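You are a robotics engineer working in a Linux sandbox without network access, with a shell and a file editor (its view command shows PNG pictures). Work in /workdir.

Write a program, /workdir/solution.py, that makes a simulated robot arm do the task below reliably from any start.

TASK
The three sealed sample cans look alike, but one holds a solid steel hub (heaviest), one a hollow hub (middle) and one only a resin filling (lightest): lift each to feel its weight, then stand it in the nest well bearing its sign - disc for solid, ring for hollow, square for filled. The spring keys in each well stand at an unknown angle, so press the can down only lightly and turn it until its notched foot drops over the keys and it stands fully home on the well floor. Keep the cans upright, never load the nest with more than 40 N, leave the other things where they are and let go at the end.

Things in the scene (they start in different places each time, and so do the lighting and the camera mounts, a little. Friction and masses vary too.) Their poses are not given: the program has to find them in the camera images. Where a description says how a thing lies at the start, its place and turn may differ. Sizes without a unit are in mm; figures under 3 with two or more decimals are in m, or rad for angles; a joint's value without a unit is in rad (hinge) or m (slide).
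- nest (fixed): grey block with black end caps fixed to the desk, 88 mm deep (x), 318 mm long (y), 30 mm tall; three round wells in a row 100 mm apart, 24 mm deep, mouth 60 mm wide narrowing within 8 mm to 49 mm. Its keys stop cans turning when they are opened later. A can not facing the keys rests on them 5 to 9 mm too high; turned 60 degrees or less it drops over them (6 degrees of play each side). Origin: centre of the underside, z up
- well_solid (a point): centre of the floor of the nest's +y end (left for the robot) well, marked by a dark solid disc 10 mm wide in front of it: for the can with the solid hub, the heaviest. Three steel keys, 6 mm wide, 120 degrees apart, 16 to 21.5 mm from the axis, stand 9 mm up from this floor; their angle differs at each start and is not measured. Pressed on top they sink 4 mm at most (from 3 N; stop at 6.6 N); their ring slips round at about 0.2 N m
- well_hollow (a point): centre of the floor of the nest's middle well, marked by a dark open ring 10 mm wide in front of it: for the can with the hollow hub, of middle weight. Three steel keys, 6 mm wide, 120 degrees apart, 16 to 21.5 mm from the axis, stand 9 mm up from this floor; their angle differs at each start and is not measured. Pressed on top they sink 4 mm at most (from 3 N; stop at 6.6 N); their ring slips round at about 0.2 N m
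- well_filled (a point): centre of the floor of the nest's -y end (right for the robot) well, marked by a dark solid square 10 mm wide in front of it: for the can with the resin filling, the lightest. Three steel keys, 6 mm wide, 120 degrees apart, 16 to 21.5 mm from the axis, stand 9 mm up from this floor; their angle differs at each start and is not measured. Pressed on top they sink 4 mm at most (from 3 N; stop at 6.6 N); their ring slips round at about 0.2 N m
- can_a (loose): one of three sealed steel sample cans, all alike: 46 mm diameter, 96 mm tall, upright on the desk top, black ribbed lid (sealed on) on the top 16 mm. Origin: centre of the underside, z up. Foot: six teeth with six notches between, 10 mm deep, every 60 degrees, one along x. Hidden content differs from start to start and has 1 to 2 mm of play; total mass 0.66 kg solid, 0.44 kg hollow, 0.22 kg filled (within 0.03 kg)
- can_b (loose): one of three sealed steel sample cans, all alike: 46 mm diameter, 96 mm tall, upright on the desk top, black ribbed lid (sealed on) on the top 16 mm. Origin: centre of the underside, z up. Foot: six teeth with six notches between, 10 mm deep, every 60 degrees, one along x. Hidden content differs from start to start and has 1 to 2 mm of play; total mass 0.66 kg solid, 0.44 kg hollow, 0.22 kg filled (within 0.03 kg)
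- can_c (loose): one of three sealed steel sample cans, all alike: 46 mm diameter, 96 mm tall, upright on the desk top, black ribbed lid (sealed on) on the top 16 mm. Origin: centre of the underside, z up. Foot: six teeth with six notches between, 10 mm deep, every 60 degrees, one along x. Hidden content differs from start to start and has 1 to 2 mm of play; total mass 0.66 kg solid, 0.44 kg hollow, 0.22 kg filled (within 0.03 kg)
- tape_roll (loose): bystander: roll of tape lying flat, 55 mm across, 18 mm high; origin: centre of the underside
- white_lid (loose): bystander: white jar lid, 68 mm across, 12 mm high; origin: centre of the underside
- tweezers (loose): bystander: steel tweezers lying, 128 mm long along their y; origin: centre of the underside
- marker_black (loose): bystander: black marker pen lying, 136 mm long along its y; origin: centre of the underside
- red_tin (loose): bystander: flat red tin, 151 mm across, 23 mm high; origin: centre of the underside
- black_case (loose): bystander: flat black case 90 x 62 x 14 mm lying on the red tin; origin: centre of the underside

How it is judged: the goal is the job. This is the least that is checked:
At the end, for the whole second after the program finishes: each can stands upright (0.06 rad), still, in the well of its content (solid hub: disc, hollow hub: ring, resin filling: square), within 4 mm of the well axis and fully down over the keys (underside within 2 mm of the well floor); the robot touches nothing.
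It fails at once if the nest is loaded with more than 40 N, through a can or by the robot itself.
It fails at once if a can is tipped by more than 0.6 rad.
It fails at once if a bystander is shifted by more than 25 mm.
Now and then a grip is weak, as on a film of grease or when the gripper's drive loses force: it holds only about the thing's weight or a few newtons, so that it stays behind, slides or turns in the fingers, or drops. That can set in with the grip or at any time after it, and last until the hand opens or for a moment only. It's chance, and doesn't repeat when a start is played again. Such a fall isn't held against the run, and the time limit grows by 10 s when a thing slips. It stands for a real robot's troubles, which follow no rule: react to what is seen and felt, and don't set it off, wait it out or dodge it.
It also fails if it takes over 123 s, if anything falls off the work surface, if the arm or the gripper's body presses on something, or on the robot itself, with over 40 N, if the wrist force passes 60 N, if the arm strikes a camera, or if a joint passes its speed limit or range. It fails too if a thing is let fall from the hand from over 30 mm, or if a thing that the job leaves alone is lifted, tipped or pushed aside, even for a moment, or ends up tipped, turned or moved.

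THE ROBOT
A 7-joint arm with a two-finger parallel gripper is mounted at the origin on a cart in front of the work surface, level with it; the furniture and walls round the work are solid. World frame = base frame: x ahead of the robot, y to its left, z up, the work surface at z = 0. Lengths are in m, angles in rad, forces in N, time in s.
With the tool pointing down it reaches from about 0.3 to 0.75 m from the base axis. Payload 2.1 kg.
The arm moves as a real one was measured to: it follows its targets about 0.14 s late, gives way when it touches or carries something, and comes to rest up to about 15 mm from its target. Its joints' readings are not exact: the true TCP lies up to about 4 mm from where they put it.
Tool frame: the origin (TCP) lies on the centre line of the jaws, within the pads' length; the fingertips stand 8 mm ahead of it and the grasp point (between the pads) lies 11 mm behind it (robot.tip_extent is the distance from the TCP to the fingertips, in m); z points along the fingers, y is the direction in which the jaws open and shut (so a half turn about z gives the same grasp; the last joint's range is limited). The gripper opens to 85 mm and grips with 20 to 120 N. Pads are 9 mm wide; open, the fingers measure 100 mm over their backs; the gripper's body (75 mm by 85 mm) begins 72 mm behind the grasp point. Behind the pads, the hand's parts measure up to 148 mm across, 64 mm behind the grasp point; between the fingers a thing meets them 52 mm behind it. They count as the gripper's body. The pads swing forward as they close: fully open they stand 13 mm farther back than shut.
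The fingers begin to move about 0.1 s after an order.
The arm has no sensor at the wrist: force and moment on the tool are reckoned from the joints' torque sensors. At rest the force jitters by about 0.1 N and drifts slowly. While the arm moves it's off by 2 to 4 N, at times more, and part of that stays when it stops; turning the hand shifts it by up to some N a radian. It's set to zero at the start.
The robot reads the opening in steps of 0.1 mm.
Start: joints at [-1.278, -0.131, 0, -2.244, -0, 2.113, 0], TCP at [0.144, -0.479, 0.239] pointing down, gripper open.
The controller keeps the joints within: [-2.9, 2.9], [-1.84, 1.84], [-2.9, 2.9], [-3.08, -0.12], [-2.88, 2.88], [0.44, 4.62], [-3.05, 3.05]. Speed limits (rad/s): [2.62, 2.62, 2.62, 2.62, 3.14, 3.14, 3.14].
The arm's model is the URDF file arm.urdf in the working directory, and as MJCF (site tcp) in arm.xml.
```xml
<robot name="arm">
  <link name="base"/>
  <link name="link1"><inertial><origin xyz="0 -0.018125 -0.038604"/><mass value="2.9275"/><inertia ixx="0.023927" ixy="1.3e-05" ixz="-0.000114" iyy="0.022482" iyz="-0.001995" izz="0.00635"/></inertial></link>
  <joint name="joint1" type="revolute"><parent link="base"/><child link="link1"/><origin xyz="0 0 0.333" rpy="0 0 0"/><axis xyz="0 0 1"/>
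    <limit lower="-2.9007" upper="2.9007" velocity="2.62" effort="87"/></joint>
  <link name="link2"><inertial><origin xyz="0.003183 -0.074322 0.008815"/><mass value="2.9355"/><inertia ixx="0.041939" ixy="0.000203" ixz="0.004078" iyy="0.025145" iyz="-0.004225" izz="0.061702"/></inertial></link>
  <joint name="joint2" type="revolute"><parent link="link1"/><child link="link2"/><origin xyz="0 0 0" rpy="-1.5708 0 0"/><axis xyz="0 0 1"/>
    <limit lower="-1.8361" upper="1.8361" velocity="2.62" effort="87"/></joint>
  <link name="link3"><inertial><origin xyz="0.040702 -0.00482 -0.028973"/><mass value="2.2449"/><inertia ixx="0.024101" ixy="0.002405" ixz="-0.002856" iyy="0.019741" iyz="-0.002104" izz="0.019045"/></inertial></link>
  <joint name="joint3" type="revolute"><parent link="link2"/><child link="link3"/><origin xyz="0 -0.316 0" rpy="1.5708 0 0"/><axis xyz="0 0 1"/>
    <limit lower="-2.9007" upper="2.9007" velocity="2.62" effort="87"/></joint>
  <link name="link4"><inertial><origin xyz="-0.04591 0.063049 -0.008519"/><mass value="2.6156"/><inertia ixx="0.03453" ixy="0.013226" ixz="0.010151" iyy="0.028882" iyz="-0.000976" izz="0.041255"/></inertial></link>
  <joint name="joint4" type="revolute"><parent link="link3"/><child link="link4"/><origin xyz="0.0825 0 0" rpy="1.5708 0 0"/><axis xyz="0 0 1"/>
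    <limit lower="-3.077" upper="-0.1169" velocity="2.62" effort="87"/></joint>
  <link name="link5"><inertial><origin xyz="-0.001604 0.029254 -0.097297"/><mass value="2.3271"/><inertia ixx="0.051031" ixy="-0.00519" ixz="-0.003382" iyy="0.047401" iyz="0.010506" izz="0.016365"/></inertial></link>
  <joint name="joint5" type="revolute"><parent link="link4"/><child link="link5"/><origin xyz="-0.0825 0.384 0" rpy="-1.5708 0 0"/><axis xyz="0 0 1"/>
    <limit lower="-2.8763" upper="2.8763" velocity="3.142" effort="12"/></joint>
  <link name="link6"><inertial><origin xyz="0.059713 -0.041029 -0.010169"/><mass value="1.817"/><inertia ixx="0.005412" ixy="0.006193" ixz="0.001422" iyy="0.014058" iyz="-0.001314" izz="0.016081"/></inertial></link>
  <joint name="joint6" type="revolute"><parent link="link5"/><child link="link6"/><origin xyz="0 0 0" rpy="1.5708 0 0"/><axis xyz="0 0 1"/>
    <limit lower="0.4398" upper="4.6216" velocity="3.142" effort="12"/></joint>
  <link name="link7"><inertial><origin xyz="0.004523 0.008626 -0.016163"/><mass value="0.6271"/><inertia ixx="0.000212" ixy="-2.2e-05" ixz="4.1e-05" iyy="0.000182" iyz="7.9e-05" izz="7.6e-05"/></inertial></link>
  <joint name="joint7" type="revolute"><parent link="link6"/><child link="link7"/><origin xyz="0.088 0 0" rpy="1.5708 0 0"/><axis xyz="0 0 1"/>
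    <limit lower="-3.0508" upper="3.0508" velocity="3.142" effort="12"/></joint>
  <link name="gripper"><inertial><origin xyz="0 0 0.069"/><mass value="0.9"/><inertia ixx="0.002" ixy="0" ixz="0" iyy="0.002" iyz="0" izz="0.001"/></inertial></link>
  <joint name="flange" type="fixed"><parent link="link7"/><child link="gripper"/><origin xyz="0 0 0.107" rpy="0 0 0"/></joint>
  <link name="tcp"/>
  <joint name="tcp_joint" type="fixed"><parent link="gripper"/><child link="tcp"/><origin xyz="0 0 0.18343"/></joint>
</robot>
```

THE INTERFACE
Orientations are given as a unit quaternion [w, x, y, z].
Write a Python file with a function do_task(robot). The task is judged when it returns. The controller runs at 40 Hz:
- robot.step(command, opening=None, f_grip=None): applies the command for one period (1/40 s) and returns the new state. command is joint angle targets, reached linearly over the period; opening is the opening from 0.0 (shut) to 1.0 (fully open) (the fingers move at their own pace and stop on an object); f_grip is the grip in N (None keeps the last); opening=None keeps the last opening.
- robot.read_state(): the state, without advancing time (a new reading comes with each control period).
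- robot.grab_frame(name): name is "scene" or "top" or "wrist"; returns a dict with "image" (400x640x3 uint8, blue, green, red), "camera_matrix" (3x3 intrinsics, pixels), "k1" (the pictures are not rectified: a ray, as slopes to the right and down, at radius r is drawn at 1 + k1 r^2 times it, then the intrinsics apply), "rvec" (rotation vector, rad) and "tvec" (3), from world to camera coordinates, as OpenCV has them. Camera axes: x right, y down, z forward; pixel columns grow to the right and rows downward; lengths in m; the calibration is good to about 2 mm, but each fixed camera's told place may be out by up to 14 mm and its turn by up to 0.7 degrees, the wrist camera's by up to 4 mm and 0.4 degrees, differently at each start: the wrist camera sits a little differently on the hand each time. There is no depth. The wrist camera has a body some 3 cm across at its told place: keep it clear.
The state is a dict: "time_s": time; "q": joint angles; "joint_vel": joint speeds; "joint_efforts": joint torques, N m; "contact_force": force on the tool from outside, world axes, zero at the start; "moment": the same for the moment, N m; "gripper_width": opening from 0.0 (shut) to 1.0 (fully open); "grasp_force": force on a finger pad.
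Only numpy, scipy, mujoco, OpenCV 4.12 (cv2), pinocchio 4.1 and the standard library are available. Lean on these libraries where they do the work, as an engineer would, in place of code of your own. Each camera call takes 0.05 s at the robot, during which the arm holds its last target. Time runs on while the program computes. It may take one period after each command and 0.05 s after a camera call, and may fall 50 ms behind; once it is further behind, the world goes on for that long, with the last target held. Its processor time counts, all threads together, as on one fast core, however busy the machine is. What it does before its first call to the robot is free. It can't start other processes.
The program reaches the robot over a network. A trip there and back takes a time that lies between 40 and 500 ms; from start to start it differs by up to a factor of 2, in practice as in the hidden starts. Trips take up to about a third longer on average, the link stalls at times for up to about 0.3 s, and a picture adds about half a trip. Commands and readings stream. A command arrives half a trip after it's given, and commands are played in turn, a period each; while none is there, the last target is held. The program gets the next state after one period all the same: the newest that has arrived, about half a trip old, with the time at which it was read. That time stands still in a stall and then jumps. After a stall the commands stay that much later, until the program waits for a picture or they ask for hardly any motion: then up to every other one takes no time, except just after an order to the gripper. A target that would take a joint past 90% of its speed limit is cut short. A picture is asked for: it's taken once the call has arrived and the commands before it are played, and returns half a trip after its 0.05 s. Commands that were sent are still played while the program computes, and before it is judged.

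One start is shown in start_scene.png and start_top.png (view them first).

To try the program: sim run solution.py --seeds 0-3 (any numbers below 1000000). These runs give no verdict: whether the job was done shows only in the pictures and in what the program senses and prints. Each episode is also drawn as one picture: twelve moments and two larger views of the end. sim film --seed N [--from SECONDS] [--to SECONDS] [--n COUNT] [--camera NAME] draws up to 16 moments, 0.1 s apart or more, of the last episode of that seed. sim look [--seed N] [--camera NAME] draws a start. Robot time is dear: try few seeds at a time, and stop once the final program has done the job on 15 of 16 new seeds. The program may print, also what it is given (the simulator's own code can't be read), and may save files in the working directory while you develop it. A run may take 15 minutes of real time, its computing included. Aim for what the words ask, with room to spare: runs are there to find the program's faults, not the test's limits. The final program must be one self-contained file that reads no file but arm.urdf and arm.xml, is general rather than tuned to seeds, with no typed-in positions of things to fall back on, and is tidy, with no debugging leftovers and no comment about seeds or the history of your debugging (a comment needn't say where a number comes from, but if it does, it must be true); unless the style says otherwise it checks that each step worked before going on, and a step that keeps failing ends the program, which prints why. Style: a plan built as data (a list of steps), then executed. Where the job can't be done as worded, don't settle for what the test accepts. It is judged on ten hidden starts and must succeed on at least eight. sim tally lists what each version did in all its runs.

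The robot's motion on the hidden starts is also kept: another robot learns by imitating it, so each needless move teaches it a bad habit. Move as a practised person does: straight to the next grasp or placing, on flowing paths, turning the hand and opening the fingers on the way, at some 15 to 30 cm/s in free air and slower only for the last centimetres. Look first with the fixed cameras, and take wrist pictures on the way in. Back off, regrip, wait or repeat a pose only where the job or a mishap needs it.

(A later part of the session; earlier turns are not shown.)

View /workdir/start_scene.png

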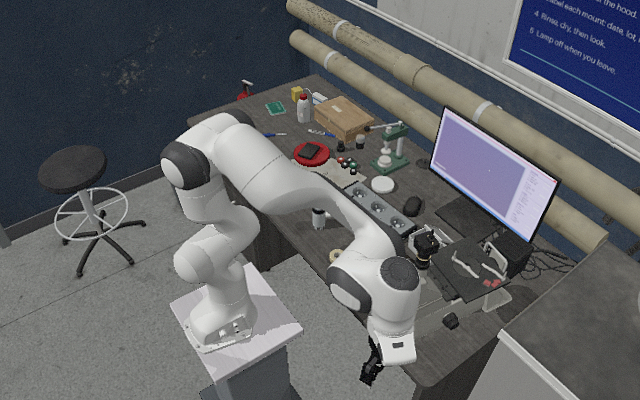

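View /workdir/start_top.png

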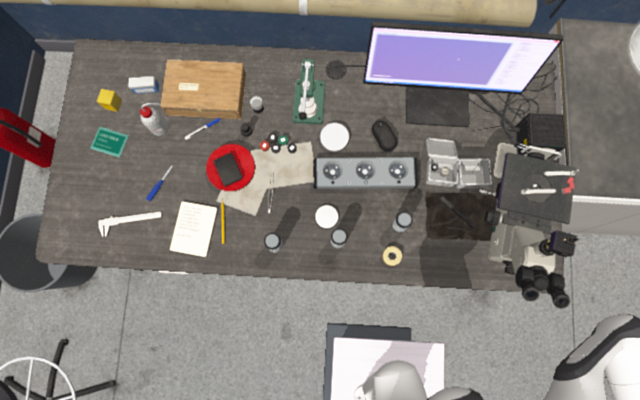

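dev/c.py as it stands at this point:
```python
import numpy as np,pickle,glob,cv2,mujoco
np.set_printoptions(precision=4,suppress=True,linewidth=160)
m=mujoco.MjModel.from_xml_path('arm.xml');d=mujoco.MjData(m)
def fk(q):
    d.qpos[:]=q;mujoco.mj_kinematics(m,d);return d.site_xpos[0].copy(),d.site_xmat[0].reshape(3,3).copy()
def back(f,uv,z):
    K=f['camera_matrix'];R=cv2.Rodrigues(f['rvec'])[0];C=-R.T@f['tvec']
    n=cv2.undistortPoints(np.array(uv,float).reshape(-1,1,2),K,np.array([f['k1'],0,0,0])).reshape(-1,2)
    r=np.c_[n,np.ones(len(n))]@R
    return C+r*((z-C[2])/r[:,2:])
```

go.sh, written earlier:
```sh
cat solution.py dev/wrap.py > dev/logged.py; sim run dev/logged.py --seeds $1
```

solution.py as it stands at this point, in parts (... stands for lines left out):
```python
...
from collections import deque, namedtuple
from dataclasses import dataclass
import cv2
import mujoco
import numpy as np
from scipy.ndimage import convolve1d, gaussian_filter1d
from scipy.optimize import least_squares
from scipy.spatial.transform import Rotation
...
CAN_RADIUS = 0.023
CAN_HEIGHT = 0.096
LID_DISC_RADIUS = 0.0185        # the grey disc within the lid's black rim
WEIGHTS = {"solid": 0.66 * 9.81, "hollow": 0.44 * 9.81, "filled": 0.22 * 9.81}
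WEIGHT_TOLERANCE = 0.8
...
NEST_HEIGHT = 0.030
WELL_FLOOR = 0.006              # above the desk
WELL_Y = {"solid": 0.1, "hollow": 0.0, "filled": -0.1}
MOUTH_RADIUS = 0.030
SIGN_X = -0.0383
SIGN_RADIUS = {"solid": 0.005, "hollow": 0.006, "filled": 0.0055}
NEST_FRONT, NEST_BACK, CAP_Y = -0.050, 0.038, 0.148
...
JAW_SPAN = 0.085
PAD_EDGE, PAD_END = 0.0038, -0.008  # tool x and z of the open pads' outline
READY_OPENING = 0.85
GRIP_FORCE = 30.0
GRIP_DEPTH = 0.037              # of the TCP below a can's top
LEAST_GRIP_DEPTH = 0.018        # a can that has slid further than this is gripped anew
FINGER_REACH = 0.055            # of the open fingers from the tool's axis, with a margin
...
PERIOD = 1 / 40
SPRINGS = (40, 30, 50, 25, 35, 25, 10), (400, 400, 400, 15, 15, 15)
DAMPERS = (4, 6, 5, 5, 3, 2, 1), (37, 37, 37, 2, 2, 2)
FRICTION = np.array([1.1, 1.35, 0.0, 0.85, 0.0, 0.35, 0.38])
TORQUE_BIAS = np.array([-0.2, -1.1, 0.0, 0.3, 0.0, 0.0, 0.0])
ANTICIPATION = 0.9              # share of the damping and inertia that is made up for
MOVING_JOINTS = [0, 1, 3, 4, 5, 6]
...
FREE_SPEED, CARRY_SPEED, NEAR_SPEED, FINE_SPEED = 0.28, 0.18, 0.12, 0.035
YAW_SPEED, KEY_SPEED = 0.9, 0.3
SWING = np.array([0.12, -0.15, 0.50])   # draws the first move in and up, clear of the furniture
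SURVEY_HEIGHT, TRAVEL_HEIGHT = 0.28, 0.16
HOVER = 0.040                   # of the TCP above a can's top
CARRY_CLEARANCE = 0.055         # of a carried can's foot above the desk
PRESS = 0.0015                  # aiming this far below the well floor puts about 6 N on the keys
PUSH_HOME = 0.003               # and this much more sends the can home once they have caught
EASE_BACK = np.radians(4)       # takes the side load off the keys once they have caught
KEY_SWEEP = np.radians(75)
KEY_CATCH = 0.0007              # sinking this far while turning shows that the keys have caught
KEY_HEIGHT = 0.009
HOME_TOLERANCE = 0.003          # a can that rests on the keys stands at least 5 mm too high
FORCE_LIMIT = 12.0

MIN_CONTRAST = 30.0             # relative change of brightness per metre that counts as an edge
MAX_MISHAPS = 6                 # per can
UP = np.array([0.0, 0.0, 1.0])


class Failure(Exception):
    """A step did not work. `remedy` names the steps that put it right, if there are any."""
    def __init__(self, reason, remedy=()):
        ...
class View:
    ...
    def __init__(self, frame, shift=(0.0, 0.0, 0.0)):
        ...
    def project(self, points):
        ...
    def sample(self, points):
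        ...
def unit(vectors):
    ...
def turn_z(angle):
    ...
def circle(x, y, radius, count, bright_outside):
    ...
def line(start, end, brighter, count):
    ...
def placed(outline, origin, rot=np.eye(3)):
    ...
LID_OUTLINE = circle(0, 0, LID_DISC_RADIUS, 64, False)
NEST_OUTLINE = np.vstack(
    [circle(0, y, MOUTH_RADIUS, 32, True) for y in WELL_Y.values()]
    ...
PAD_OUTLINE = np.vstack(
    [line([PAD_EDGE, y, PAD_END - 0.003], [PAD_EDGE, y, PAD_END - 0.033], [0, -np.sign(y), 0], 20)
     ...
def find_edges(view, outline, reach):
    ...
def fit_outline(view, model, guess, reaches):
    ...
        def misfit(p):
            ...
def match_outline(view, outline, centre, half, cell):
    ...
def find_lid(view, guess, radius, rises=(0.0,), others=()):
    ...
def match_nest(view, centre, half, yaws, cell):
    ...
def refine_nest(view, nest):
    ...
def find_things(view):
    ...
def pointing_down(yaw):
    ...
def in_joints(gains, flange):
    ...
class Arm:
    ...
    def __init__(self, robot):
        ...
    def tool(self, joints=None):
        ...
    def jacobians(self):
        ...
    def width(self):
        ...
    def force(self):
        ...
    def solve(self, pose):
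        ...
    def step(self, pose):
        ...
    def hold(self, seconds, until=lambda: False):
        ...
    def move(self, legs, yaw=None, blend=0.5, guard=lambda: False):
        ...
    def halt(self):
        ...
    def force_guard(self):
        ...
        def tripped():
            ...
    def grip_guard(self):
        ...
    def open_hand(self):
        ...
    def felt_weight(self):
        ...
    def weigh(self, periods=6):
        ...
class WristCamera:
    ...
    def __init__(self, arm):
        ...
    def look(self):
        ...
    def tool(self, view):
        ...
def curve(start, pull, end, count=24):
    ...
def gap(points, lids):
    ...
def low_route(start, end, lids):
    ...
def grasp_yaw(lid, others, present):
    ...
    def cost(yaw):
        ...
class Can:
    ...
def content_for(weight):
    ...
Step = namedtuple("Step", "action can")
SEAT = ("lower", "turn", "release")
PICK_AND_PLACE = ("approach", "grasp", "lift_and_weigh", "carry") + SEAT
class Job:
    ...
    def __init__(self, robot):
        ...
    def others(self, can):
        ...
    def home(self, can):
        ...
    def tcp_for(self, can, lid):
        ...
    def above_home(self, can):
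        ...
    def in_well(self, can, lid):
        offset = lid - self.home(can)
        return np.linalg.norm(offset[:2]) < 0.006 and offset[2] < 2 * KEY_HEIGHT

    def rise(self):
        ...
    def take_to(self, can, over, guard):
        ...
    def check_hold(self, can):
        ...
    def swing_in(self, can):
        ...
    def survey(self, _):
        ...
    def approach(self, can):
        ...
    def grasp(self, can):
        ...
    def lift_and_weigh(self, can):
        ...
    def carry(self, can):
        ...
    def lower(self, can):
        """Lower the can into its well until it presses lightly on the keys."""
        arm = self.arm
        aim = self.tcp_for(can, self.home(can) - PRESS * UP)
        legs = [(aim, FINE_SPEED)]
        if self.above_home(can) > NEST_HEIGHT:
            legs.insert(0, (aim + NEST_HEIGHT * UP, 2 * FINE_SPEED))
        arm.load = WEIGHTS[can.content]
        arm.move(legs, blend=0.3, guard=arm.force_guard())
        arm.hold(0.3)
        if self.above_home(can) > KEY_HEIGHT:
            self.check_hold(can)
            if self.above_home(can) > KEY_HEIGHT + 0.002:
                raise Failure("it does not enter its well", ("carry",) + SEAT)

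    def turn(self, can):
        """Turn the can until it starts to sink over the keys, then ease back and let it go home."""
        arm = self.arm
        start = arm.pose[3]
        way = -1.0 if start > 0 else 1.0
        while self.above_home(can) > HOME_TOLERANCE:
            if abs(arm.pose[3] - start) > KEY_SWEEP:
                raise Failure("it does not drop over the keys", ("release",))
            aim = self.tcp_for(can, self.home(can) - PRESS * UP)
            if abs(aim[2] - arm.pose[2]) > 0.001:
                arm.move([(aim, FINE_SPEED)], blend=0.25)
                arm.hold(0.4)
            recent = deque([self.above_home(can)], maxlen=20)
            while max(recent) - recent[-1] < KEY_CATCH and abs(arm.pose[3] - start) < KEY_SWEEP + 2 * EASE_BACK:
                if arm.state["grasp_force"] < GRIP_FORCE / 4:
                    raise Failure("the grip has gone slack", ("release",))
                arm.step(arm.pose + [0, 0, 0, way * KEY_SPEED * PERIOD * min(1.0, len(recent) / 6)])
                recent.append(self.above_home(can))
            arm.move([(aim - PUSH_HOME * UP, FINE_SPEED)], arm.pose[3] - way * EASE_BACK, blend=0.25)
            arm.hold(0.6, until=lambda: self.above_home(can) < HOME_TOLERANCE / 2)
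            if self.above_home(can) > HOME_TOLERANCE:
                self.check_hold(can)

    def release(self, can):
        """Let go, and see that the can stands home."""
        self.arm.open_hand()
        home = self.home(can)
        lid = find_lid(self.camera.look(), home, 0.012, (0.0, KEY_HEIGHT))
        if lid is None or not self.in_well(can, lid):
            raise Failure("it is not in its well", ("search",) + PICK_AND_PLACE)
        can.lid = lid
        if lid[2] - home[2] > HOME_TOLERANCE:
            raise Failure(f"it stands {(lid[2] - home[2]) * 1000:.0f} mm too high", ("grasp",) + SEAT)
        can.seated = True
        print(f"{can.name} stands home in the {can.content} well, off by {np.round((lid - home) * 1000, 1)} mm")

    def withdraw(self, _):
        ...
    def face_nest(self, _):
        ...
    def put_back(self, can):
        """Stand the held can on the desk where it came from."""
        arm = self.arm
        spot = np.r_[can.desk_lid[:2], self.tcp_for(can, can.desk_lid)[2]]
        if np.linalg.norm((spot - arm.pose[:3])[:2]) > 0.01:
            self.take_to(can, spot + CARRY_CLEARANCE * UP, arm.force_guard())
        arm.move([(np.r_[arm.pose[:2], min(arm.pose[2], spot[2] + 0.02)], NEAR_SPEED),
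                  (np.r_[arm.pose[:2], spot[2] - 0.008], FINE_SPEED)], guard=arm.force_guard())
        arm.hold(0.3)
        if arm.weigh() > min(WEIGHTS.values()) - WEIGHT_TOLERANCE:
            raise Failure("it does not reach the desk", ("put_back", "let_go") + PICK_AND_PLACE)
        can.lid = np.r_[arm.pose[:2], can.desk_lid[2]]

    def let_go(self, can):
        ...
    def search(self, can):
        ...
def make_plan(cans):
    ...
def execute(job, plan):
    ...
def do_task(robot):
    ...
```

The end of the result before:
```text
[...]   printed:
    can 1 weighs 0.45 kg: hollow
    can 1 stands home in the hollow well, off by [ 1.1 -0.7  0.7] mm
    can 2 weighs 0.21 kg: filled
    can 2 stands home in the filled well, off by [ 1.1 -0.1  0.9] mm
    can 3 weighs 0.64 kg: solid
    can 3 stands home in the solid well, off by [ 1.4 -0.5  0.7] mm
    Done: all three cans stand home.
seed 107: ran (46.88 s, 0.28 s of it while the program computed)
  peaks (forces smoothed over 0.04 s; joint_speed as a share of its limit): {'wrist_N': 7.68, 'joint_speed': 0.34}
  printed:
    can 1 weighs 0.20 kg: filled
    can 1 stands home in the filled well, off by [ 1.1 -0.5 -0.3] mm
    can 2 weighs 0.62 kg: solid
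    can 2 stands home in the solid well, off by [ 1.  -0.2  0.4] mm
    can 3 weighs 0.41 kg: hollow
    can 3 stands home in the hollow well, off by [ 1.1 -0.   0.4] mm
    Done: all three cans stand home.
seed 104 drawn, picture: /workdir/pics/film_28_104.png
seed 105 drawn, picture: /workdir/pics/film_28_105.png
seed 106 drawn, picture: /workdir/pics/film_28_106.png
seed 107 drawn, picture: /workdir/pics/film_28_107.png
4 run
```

```bash
cd /workdir; sim film --seed 104 --from 35 --to 48 --n 16 --camera wrist; sim run solution.py --seeds 108-111; sim run solution.py --seeds 112-115
```

View /workdir/pics/film_28_104.png

```text
picture: /workdir/pics/part_1_104.png
seed 108: ran (48.66 s, 0.27 s of it while the program computed)
  peaks (forces smoothed over 0.04 s; joint_speed as a share of its limit): {'wrist_N': 7.39, 'joint_speed': 0.39}
  printed:
    can 1 weighs 0.63 kg: solid
    can 1 stands home in the solid well, off by [ 1.6 -1.4  0.8] mm
    can 2 weighs 0.41 kg: hollow
    can 2 stands home in the hollow well, off by [ 1.7 -0.5  0.7] mm
    can 3 weighs 0.20 kg: filled
    can 3 stands home in the filled well, off by [ 1.4 -0.9  0.3] mm
    Done: all three cans stand home.
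seed 109: ran (47.08 s, 0.28 s of it while the program computed)
  peaks (forces smoothed over 0.04 s; joint_speed as a share of its limit): {'wrist_N': 7.89, 'joint_speed': 0.35}
  printed:
    can 1 weighs 0.42 kg: hollow
    can 1 stands home in the hollow well, off by [ 1.6 -1.5  0.8] mm
    can 2 weighs 0.21 kg: filled
    can 2 stands home in the filled well, off by [ 2. -1.  0.] mm
    can 3 weighs 0.65 kg: solid
    can 3 stands home in the solid well, off by [ 1.  -0.9  0. ] mm
    Done: all three cans stand home.
seed 110: ran (46.1 s, 0.28 s of it while the program computed)
  peaks (forces smoothed over 0.04 s; joint_speed as a share of its limit): {'wrist_N': 7.58, 'joint_speed': 0.42}
  printed:
    can 1 weighs 0.62 kg: solid
    can 1 stands home in the solid well, off by [ 1.8 -1.  -0.1] mm
    can 2 weighs 0.21 kg: filled
    can 2 stands home in the filled well, off by [ 1.6 -0.4  0.4] mm
    can 3 weighs 0.43 kg: hollow
    can 3 stands home in the hollow well, off by [ 1.1 -0.3  0.1] mm
    Done: all three cans stand home.
seed 111: ran (48.55 s, 0.28 s of it while the program computed)
  peaks (forces smoothed over 0.04 s; joint_speed as a share of its limit): {'wrist_N': 7.99, 'joint_speed': 0.34}
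  printed:
    can 1 weighs 0.20 kg: filled
    can 1 stands home in the filled well, off by [ 1.7 -1.   0.5] mm
    can 2 weighs 0.41 kg: hollow
    can 2 stands home in the hollow well, off by [1.7 0.  0.5] mm
    can 3 weighs 0.65 kg: solid
    can 3 stands home in the solid well, off by [ 1.  -0.1  0.7] mm
    Done: all three cans stand home.
seed 108 drawn, picture: /workdir/pics/film_32_108.png
seed 109 drawn, picture: /workdir/pics/film_32_109.png
seed 110 drawn, picture: /workdir/pics/film_32_110.png
seed 111 drawn, picture: /workdir/pics/film_32_111.png
4 run
seed 112: ran (44.68 s, 0.27 s of it while the program computed)
  peaks (forces smoothed over 0.04 s; joint_speed as a share of its limit): {'wrist_N': 7.85, 'joint_speed': 0.36}
  printed:
    can 1 weighs 0.21 kg: filled
    can 1 stands home in the filled well, off by [ 1.3 -0.7  0.4] mm
    can 2 weighs 0.63 kg: solid
    can 2 stands home in the solid well, off by [ 1.1 -0.7  0.6] mm
    can 3 weighs 0.40 kg: hollow
    can 3 stands home in the hollow well, off by [ 1.1 -0.4  0.4] mm
    Done: all three cans stand home.
seed 113: ran (59.28 s, 0.28 s of it while the program computed)
  peaks (forces smoothed over 0.04 s; joint_speed as a share of its limit): {'wrist_N': 8.02, 'joint_speed': 0.38}
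  printed:
    can 1 weighs 0.21 kg: filled
    turn, can 1: it has slipped from the fingers; trying again
    can 1 weighs 0.21 kg: filled
    can 1 stands home in the filled well, off by [ 0.7 -2.1  0.3] mm
    lift_and_weigh, can 2: it has slipped from the fingers; trying again
    can 2 weighs 0.43 kg: hollow
    can 2 stands home in the hollow well, off by [ 0.7 -1.   0.6] mm
    can 3 weighs 0.66 kg: solid
    can 3 stands home in the solid well, off by [ 0.9 -1.1  0.4] mm
    Done: all three cans stand home.
seed 114: ran (58.93 s, 0.28 s of it while the program computed)
  peaks (forces smoothed over 0.04 s; joint_speed as a share of its limit): {'wrist_N': 7.9, 'joint_speed': 0.41}
  printed:
    can 1 weighs 0.66 kg: solid
    turn, can 1: it does not drop over the keys; trying again
    release, can 1: it stands 5 mm too high; trying again
    can 1 stands home in the solid well, off by [1.3 0.4 0.5] mm
    can 2 weighs 0.42 kg: hollow
    can 2 stands home in the hollow well, off by [ 1.  -0.6  0.2] mm
    can 3 weighs 0.21 kg: filled
    can 3 stands home in the filled well, off by [ 1.5 -0.2  0.2] mm
    Done: all three cans stand home.
seed 115: ran (48.06 s, 0.26 s of it while the program computed)
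  peaks (forces smoothed over 0.04 s; joint_speed as a share of its limit): {'wrist_N': 7.56, 'joint_speed': 0.38}
  printed:
    can 1 weighs 0.62 kg: solid
    can 1 stands home in the solid well, off by [ 2.5 -1.   0.5] mm
    can 2 weighs 0.20 kg: filled
    can 2 stands home in the filled well, off by [1.5 0.  0.4] mm
    can 3 weighs 0.44 kg: hollow
    can 3 stands home in the hollow well, off by [ 1.1 -0.2  0.2] mm
    Done: all three cans stand home.
seed 112 drawn, picture: /workdir/pics/film_36_112.png
seed 113 drawn, picture: /workdir/pics/film_36_113.png
seed 114 drawn, picture: /workdir/pics/film_36_114.png
seed 115 drawn, picture: /workdir/pics/film_36_115.png
4 run
```

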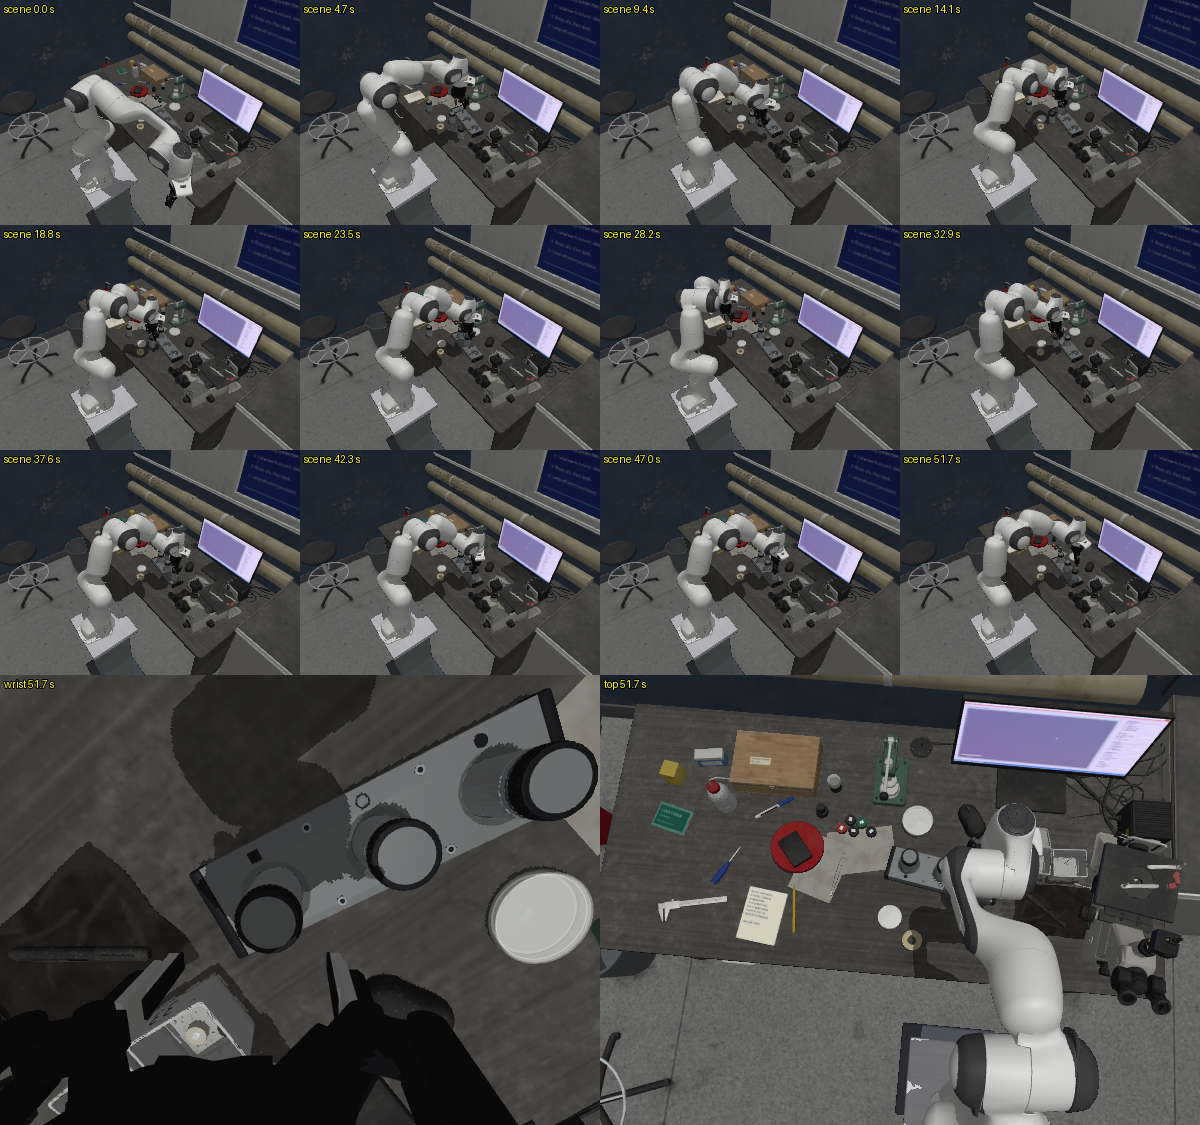

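```bash
cd /workdir; sim film --seed 113 --from 11.5 --to 19 --n 16 --camera wrist; sim film --seed 114 --from 13 --to 28 --n 16 --camera wrist
python - <<'E'
import subprocess,cv2,numpy as np,glob
o=[]
for s in range(100,116):
    a=cv2.imread(subprocess.run(f'sim film --seed {s} --from 0 --to 0.1 --n 1 --camera top',shell=True,capture_output=True,text=True).stdout.split()[-1])
    b=cv2.imread(glob.glob(f'pics/film_*_{s}.png')[0])[675:,600:]
    if s==100:print(a.shape,b.shape)
    cv2.imwrite(f'/tmp/s{s}.png',a);cv2.imwrite(f'/tmp/e{s}.png',b)
E
ls pics | grep part; sim tally
```

View /workdir/pics/part_1_104.png

```text
picture: /workdir/pics/part_2_113.png
picture: /workdir/pics/part_3_114.png
(450, 1200, 3) (450, 600, 3)
part_0_0.png
part_10_106.png
part_11_107.png
part_12_108.png
part_13_109.png
part_14_110.png
part_15_111.png
part_16_112.png
part_17_113.png
part_18_114.png
part_19_115.png
part_1_104.png
part_2_113.png
part_3_114.png
part_4_100.png
part_5_101.png
part_6_102.png
part_7_103.png
part_8_104.png
part_9_105.png
version 1, dev/p0.py: 3 runs, on seeds 0-2; peak wrist force 0 N, highest fall 0 mm, largest shift of a thing to be left alone 0 mm
version 2, dev/e1.py: 1 runs, on seeds 0; peak wrist force 1 N, highest fall 0 mm, largest shift of a thing to be left alone 0 mm
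version 3, dev/logged.py: 1 runs, on seeds 0; peak wrist force 8 N, highest fall 32 mm, largest shift of a thing to be left alone 0 mm
version 4, dev/logged.py: 2 runs, on seeds 0-1; peak wrist force 8 N, highest fall 0 mm, largest shift of a thing to be left alone 0 mm
version 5, dev/logged.py: 10 runs, on seeds 2-11; peak wrist force 8 N, highest fall 2 mm, largest shift of a thing to be left alone 0 mm
version 6, dev/i1.py: 1 runs, on seeds 7; peak wrist force 11 N, highest fall 11 mm, largest shift of a thing to be left alone 0 mm
version 7, dev/i2.py: 1 runs, on seeds 6; peak wrist force 12 N, highest fall 43 mm, largest shift of a thing to be left alone 0 mm
version 8, dev/i1.py: 1 runs, on seeds 12; peak wrist force 10 N, highest fall 26 mm, largest shift of a thing to be left alone 0 mm
version 9, solution.py as it stands: 16 runs, on seeds 100-115; peak wrist force 9 N, highest fall 0 mm, largest shift of a thing to be left alone 0 mm
```

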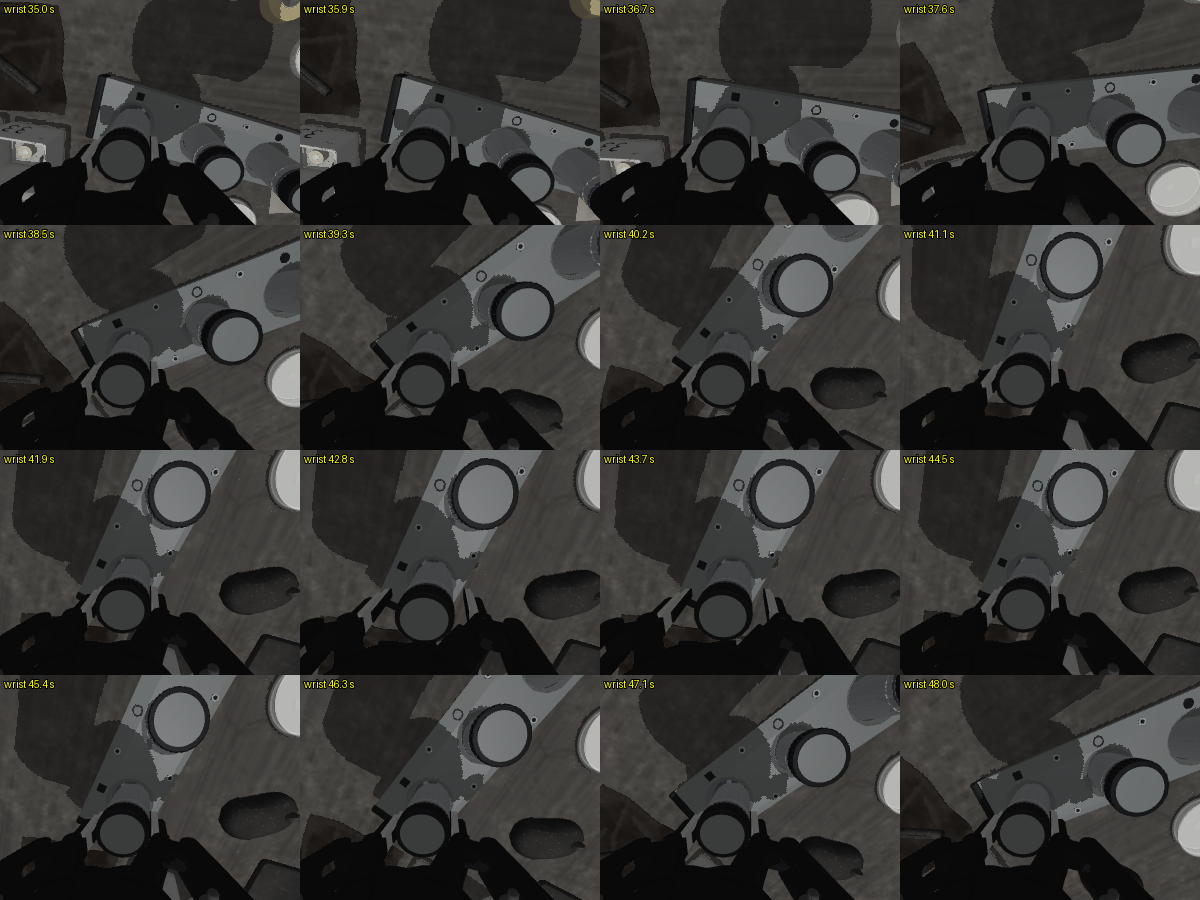

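View /workdir/pics/part_2_113.png

View /workdir/pics/part_3_114.png

```bash
cd /workdir; cat > dev/turns.py <<'E'
import sys;sys.path.insert(0,'dev')
from c import *
for fn in sys.argv[1:]:
    L,F=pickle.load(open(fn,'rb'));i=0
    while i<len(L):
        if L[i]['tag']!='turn':i+=1;continue
        j=i
        while L[j]['tag']=='turn':j+=1
        S=L[i:j];k=next((n for n,l in enumerate(S) if l['x'][2]<S[0]['x'][2]-1e-5),len(S)-1)
        E=np.array([fk(l['q'])[0]-l['x'][:3] for l in S])*1e3;T=np.array([fk(l['q'])[1][:2,2] for l in S]);foot=E[:,:2]+T*59
        n=max(k-8,0);print(fn[-8:],'sweep %.2f'%(S[k]['x'][3]-S[0]['x'][3]),'foot start',foot[0].round(1),'before catch',foot[n].round(1),'tilt',(T[n]*1e3).round(0),'dz %.1f'%(E[n,2]-E[0,2]),'sunk by ease-back %.1f'%(E[n,2]-(fk(S[min(k+9,len(S)-1)]['q'])[0][2]-S[0]['x'][2])*1e3));i=j
E
python dev/turns.py data/r_4[1-3]*.pkl data/r_467*.pkl data/r_50*.pkl
```

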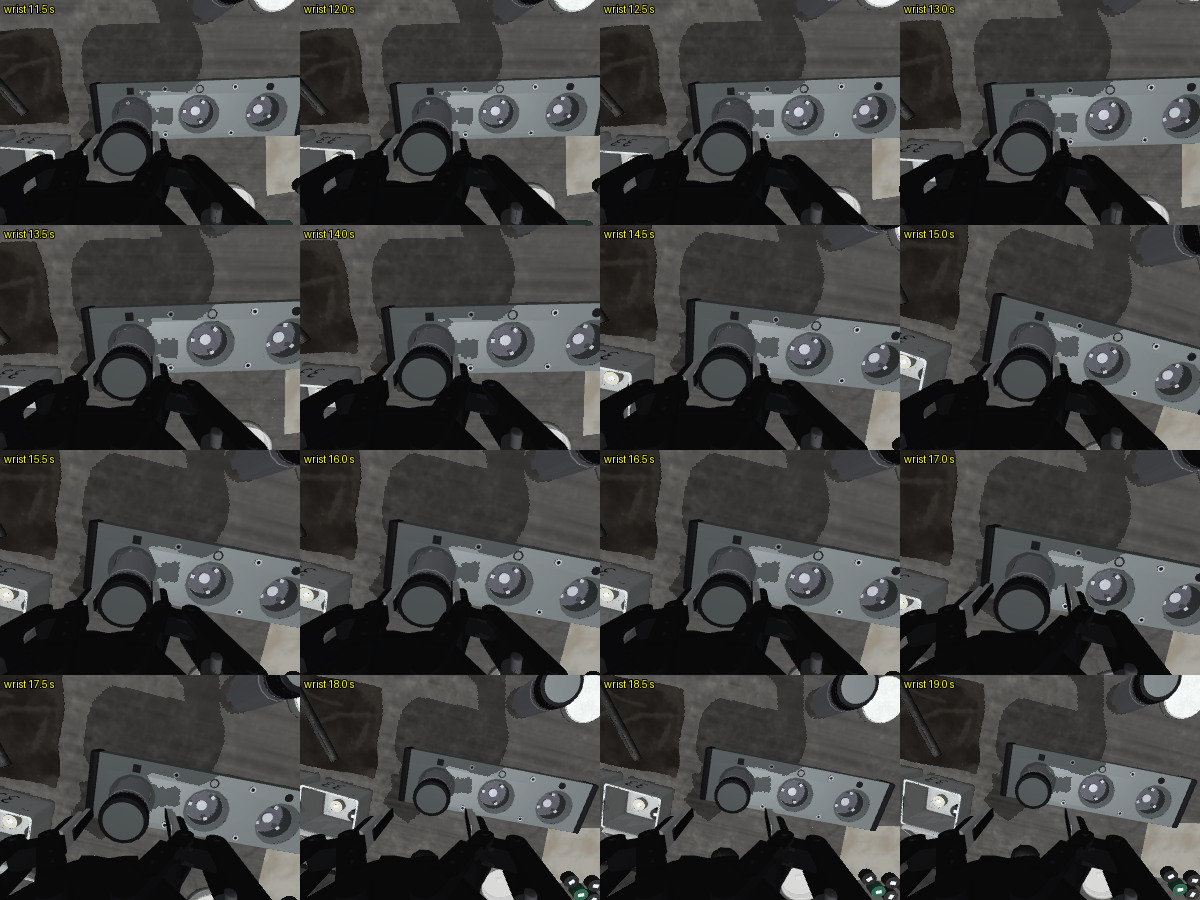

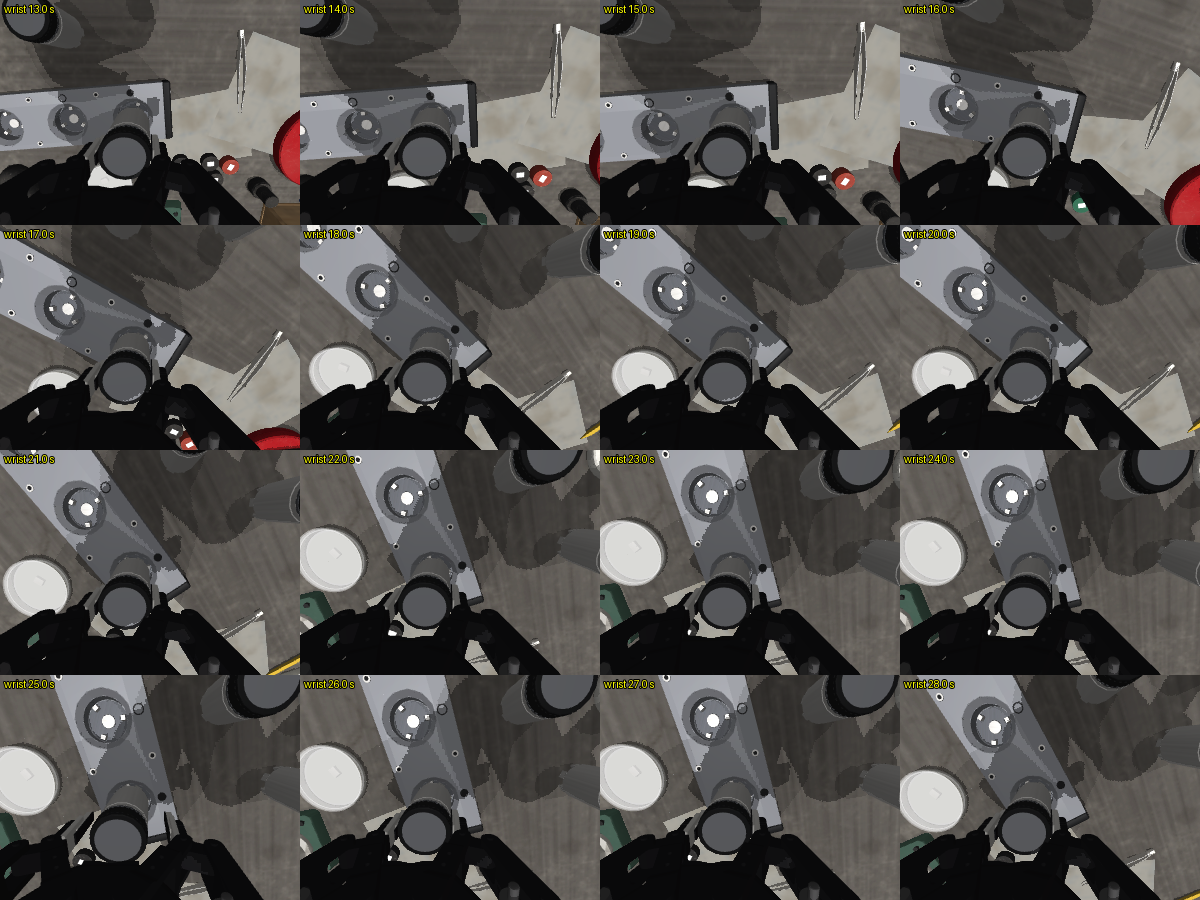

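```text
9362.pkl sweep 0.34 foot start [2.2 1. ] before catch [ 2.  -0.1] tilt [5. 1.] dz -0.4 sunk by ease-back 6.2
9362.pkl sweep -0.87 foot start [0.5 0.4] before catch [3.7 1.2] tilt [9. 4.] dz 0.3 sunk by ease-back 6.8
0589.pkl sweep 0.95 foot start [0.6 0.3] before catch [3.2 0.6] tilt [9. 2.] dz -0.0 sunk by ease-back 5.4
1236.pkl sweep 0.45 foot start [0.4 0.8] before catch [3.  1.1] tilt [8. 2.] dz 0.3 sunk by ease-back 6.8
1236.pkl sweep -0.78 foot start [0.6 0.8] before catch [ 4.1 -0.2] tilt [11.  1.] dz 0.2 sunk by ease-back 6.9
1236.pkl sweep 0.87 foot start [ 0.9 -1.1] before catch [ 3.2 -0.4] tilt [7. 2.] dz 0.1 sunk by ease-back 6.8
2826.pkl sweep 0.66 foot start [1.1 1.1] before catch [2.6 1.9] tilt [7. 2.] dz -0.3 sunk by ease-back 5.9
2826.pkl sweep -0.77 foot start [0.9 0.2] before catch [3.3 1.1] tilt [8. 4.] dz 0.1 sunk by ease-back 6.9
2826.pkl sweep 0.12 foot start [ 1.1 -0.5] before catch [ 1.1 -0.5] tilt [ 1. -0.] dz -0.1 sunk by ease-back 5.0
3105.pkl sweep 0.20 foot start [0.7 0.2] before catch [1.7 0.4] tilt [4. 2.] dz 0.2 sunk by ease-back 6.5
3105.pkl sweep -0.87 foot start [ 1.3 -0.7] before catch [ 3.3 -0.4] tilt [8. 1.] dz 0.2 sunk by ease-back 6.9
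3463.pkl sweep 0.87 foot start [0.9 0.1] before catch [2.9 0.1] tilt [8. 0.] dz 0.2 sunk by ease-back 5.7
3463.pkl sweep -0.58 foot start [ 1.  -1.1] before catch [ 3.8 -1.2] tilt [8. 2.] dz 0.2 sunk by ease-back 5.2
3904.pkl sweep 0.28 foot start [1.1 1.3] before catch [0.7 1.3] tilt [1. 1.] dz -0.4 sunk by ease-back 6.4
3904.pkl sweep -0.95 foot start [0.3 1.1] before catch [4.3 2.3] tilt [12.  5.] dz 0.3 sunk by ease-back 6.9
3904.pkl sweep 0.74 foot start [ 1.  -1.1] before catch [ 4.7 -0.5] tilt [12.  1.] dz 0.1 sunk by ease-back 6.0
5591.pkl sweep 1.08 foot start [1.4 0.3] before catch [2.3 1. ] tilt [6. 4.] dz -0.3 sunk by ease-back 6.0
5591.pkl sweep -0.44 foot start [0.5 0.2] before catch [ 2.7 -0.5] tilt [7. 1.] dz -0.0 sunk by ease-back 6.6
5591.pkl sweep -0.64 foot start [ 0.7 -0.4] before catch [ 3.5 -0.3] tilt [8. 2.] dz 0.3 sunk by ease-back 7.0
5890.pkl sweep 0.01 foot start [1.3 0.8] before catch [1.3 0.8] tilt [2. 1.] dz 0.0 sunk by ease-back 2.5
5890.pkl sweep 0.90 foot start [ 0.6 -0.6] before catch [ 3.8 -0.4] tilt [10.  0.] dz 0.5 sunk by ease-back 6.2
7392.pkl sweep 0.62 foot start [0.5 1.1] before catch [2.9 0.5] tilt [9. 1.] dz 0.0 sunk by ease-back 6.7
7392.pkl sweep -0.44 foot start [ 0.7 -0. ] before catch [2.5 1.4] tilt [7. 2.] dz 0.1 sunk by ease-back 4.7
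7392.pkl sweep -0.92 foot start [ 1.1 -1. ] before catch [3.9 0.3] tilt [10.  3.] dz 0.0 sunk by ease-back 7.2
4338.pkl sweep 0.11 foot start [ 2.3 -0.1] before catch [ 2.3 -0. ] tilt [ 6. -0.] dz -0.2 sunk by ease-back 4.2
4338.pkl sweep -0.51 foot start [ 0.7 -0. ] before catch [3.1 0.5] tilt [8. 0.] dz 0.1 sunk by ease-back 0.5
4338.pkl sweep 1.38 foot start [ 3.7 -0.4] before catch [4.9 0.8] tilt [11.  3.] dz 0.4 sunk by ease-back -4.3
4338.pkl sweep -0.50 foot start [ 0.7 -0. ] before catch [3.  0.8] tilt [7. 2.] dz 0.3 sunk by ease-back 7.3
2160.pkl sweep 0.83 foot start [ 1.  -0.6] before catch [3.4 0.3] tilt [9. 4.] dz -0.0 sunk by ease-back 5.9
2160.pkl sweep 0.00 foot start [-1.1 -0.3] before catch [-1.1 -0.3] tilt [1. 0.] dz 0.0 sunk by ease-back 0.0
2160.pkl sweep 1.45 foot start [ 2.5 -0.3] before catch [ 1.5 -0.3] tilt [ 3. -0.] dz -1.5 sunk by ease-back 0.2
2160.pkl sweep -0.93 foot start [ 1.5 -1.7] before catch [3.7 0.2] tilt [10.  1.] dz 0.5 sunk by ease-back 6.2
```

```bash
cd /workdir; cp solution.py dev/v9.py; python - <<'E'
s=open('solution.py').read()
def rep(a,b):
    global s
    assert s.count(a)==1,a
    s=s.replace(a,b)
def between(a,b,new):
    global s
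    i=s.index(a);j=s.index(b,i);s=s[:i]+new+s[j:]
between('PRESS = ','EASE_BACK','''FORCE_LIMIT = 12.0

# Seating
KEY_HEIGHT = 0.009
ON_KEYS = 0.006                 # height of a can that is lightly pressed on the keys
PRESS_FORCE = 4.8
''')
rep('KEY_HEIGHT = 0.009\nHOME_TOL','HOME_TOL')
rep('too high\nFORCE_LIMIT = 12.0\n','too high\n')
rep('''"""Lower the can into its well until it presses lightly on the keys."""
        arm = self.arm
        aim = self.tcp_for(can, self.home(can) - PRESS * UP)''','''"""Lower the can into its well and press it lightly on the keys.

        The pressure is ordered as a force: aiming lower would also push the can against the wall.
        """
        arm = self.arm
        aim = self.tcp_for(can, self.home(can) + ON_KEYS * UP)''')
rep('legs.insert(0, (aim + NEST_HEIGHT * UP, 2 * FINE_SPEED))','legs.insert(0, (aim + (NEST_HEIGHT - ON_KEYS) * UP, 2 * FINE_SPEED))')
rep('''        arm.hold(0.3)
        if self.above_home(can) > KEY_HEIGHT:''','''        arm.load -= PRESS_FORCE
        arm.hold(0.7, until=lambda: self.above_home(can) < HOME_TOLERANCE / 2)
        if self.above_home(can) > KEY_HEIGHT:''')
rep('self.home(can) - PRESS * UP)','self.home(can) + ON_KEYS * UP)')
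rep('aim - PUSH_HOME * UP','aim - ON_KEYS * UP')
rep('np.linalg.norm(offset[:2]) < 0.006 and','np.linalg.norm(offset[:2]) < CAN_RADIUS / 2 and')
rep('''        if lid[2] - home[2] > HOME_TOLERANCE:
            raise Failure(f"it stands {(lid[2] - home[2]) * 1000:.0f} mm too high", ("grasp",) + SEAT)
''','''        offset = f"off by {np.round((lid - home) * 1000, 1)} mm"
        if lid[2] - home[2] > HOME_TOLERANCE or np.linalg.norm((lid - home)[:2]) > 0.005:
            raise Failure(f"it is not home: {offset}", ("grasp",) + SEAT)
''')
rep('well, off by {np.round((lid - home) * 1000, 1)} mm")','well, {offset}")')
open('solution.py','w').write(s)
E
touch /tmp/mark; sh dev/go.sh 104 > /tmp/o.txt;  sh dev/go.sh 114 >> /tmp/o.txt; grep -E 'seed.*ran|lower|turn|can|Done|Stop' /tmp/o.txt; python dev/turns.py $(find data -newer /tmp/mark -name 'r_*')
```

```text
seed 104: ran (43.9 s, 0.33 s of it while the program computed)
    can 1 weighs 0.64 kg: solid
      [13.9] lower err[ 0.2  0.1 -4.5] yaw0.00 above1.5 F-4.4
      [13.9] turn err[ 0.2  0.1 -4.5] yaw0.00 above1.5 F-4.4
    can 1 stands home in the solid well, off by [-0.1 -1.7  1.2] mm
    can 2 weighs 0.42 kg: hollow
      [23.5] lower err[ 0.3 -0.4  0.4] yaw0.00 above6.4 F-5.8
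      [24.7] turn err[ 0.5 -0.5  0.4] yaw0.12 above0.4 F-9.6
    can 2 stands home in the hollow well, off by [ 0.8 -1.   0.5] mm
    can 3 weighs 0.22 kg: filled
      [36.7] lower err[ 0.2 -0.1  0.3] yaw0.12 above6.3 F-5.4
      [40.3] turn err[ 0.6 -0.8  0.1] yaw-0.72 above0.1 F-5.9
    can 3 stands home in the filled well, off by [ 0.9 -0.4  0.3] mm
    Done: all three cans stand home.
seed 114: ran (50.7 s, 0.33 s of it while the program computed)
    can 1 weighs 0.64 kg: solid
      [14.9] lower err[ 0.8 -0.9  1.9] yaw0.00 above7.9 F-6.4
      [18.7] turn err[ 0.9 -0.1  2.7] yaw0.73 above2.7 F-8.2
    can 1 stands home in the solid well, off by [ 0.9 -0.9  0.6] mm
    can 2 weighs 0.42 kg: hollow
      [29.2] lower err[-0.9  0.1 -4.6] yaw0.60 above1.4 F-2.7
      [29.2] turn err[-0.9  0.1 -4.6] yaw0.60 above1.4 F-2.7
    can 2 stands home in the hollow well, off by [-0.3 -0.5  0.2] mm
    can 3 weighs 0.20 kg: filled
      [41.0] lower err[ 0.4 -0.2  1. ] yaw0.60 above7.0 F-5.5
      [46.9] turn err[-0.7  0.5  0.6] yaw-0.07 above0.6 F-4.3
    can 3 stands home in the filled well, off by [ 0.3 -0.1  0.2] mm
    Done: all three cans stand home.
3595.pkl sweep 0.80 foot start [ 0.7 -0.9] before catch [ 2.  -1.8] tilt [2. 1.] dz -0.5 sunk by ease-back 4.6
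3595.pkl sweep -0.01 foot start [ 0.5 -0.1] before catch [ 0.5 -0.1] tilt [ 0. -0.] dz 0.0 sunk by ease-back 0.7
2590.pkl sweep 0.19 foot start [ 0.3 -0.3] before catch [ 0.1 -0.4] tilt [-1.  0.] dz -0.3 sunk by ease-back 1.0
2590.pkl sweep -0.91 foot start [ 0.2 -0.1] before catch [0.4 1.2] tilt [0. 0.] dz -0.2 sunk by ease-back 5.0
```

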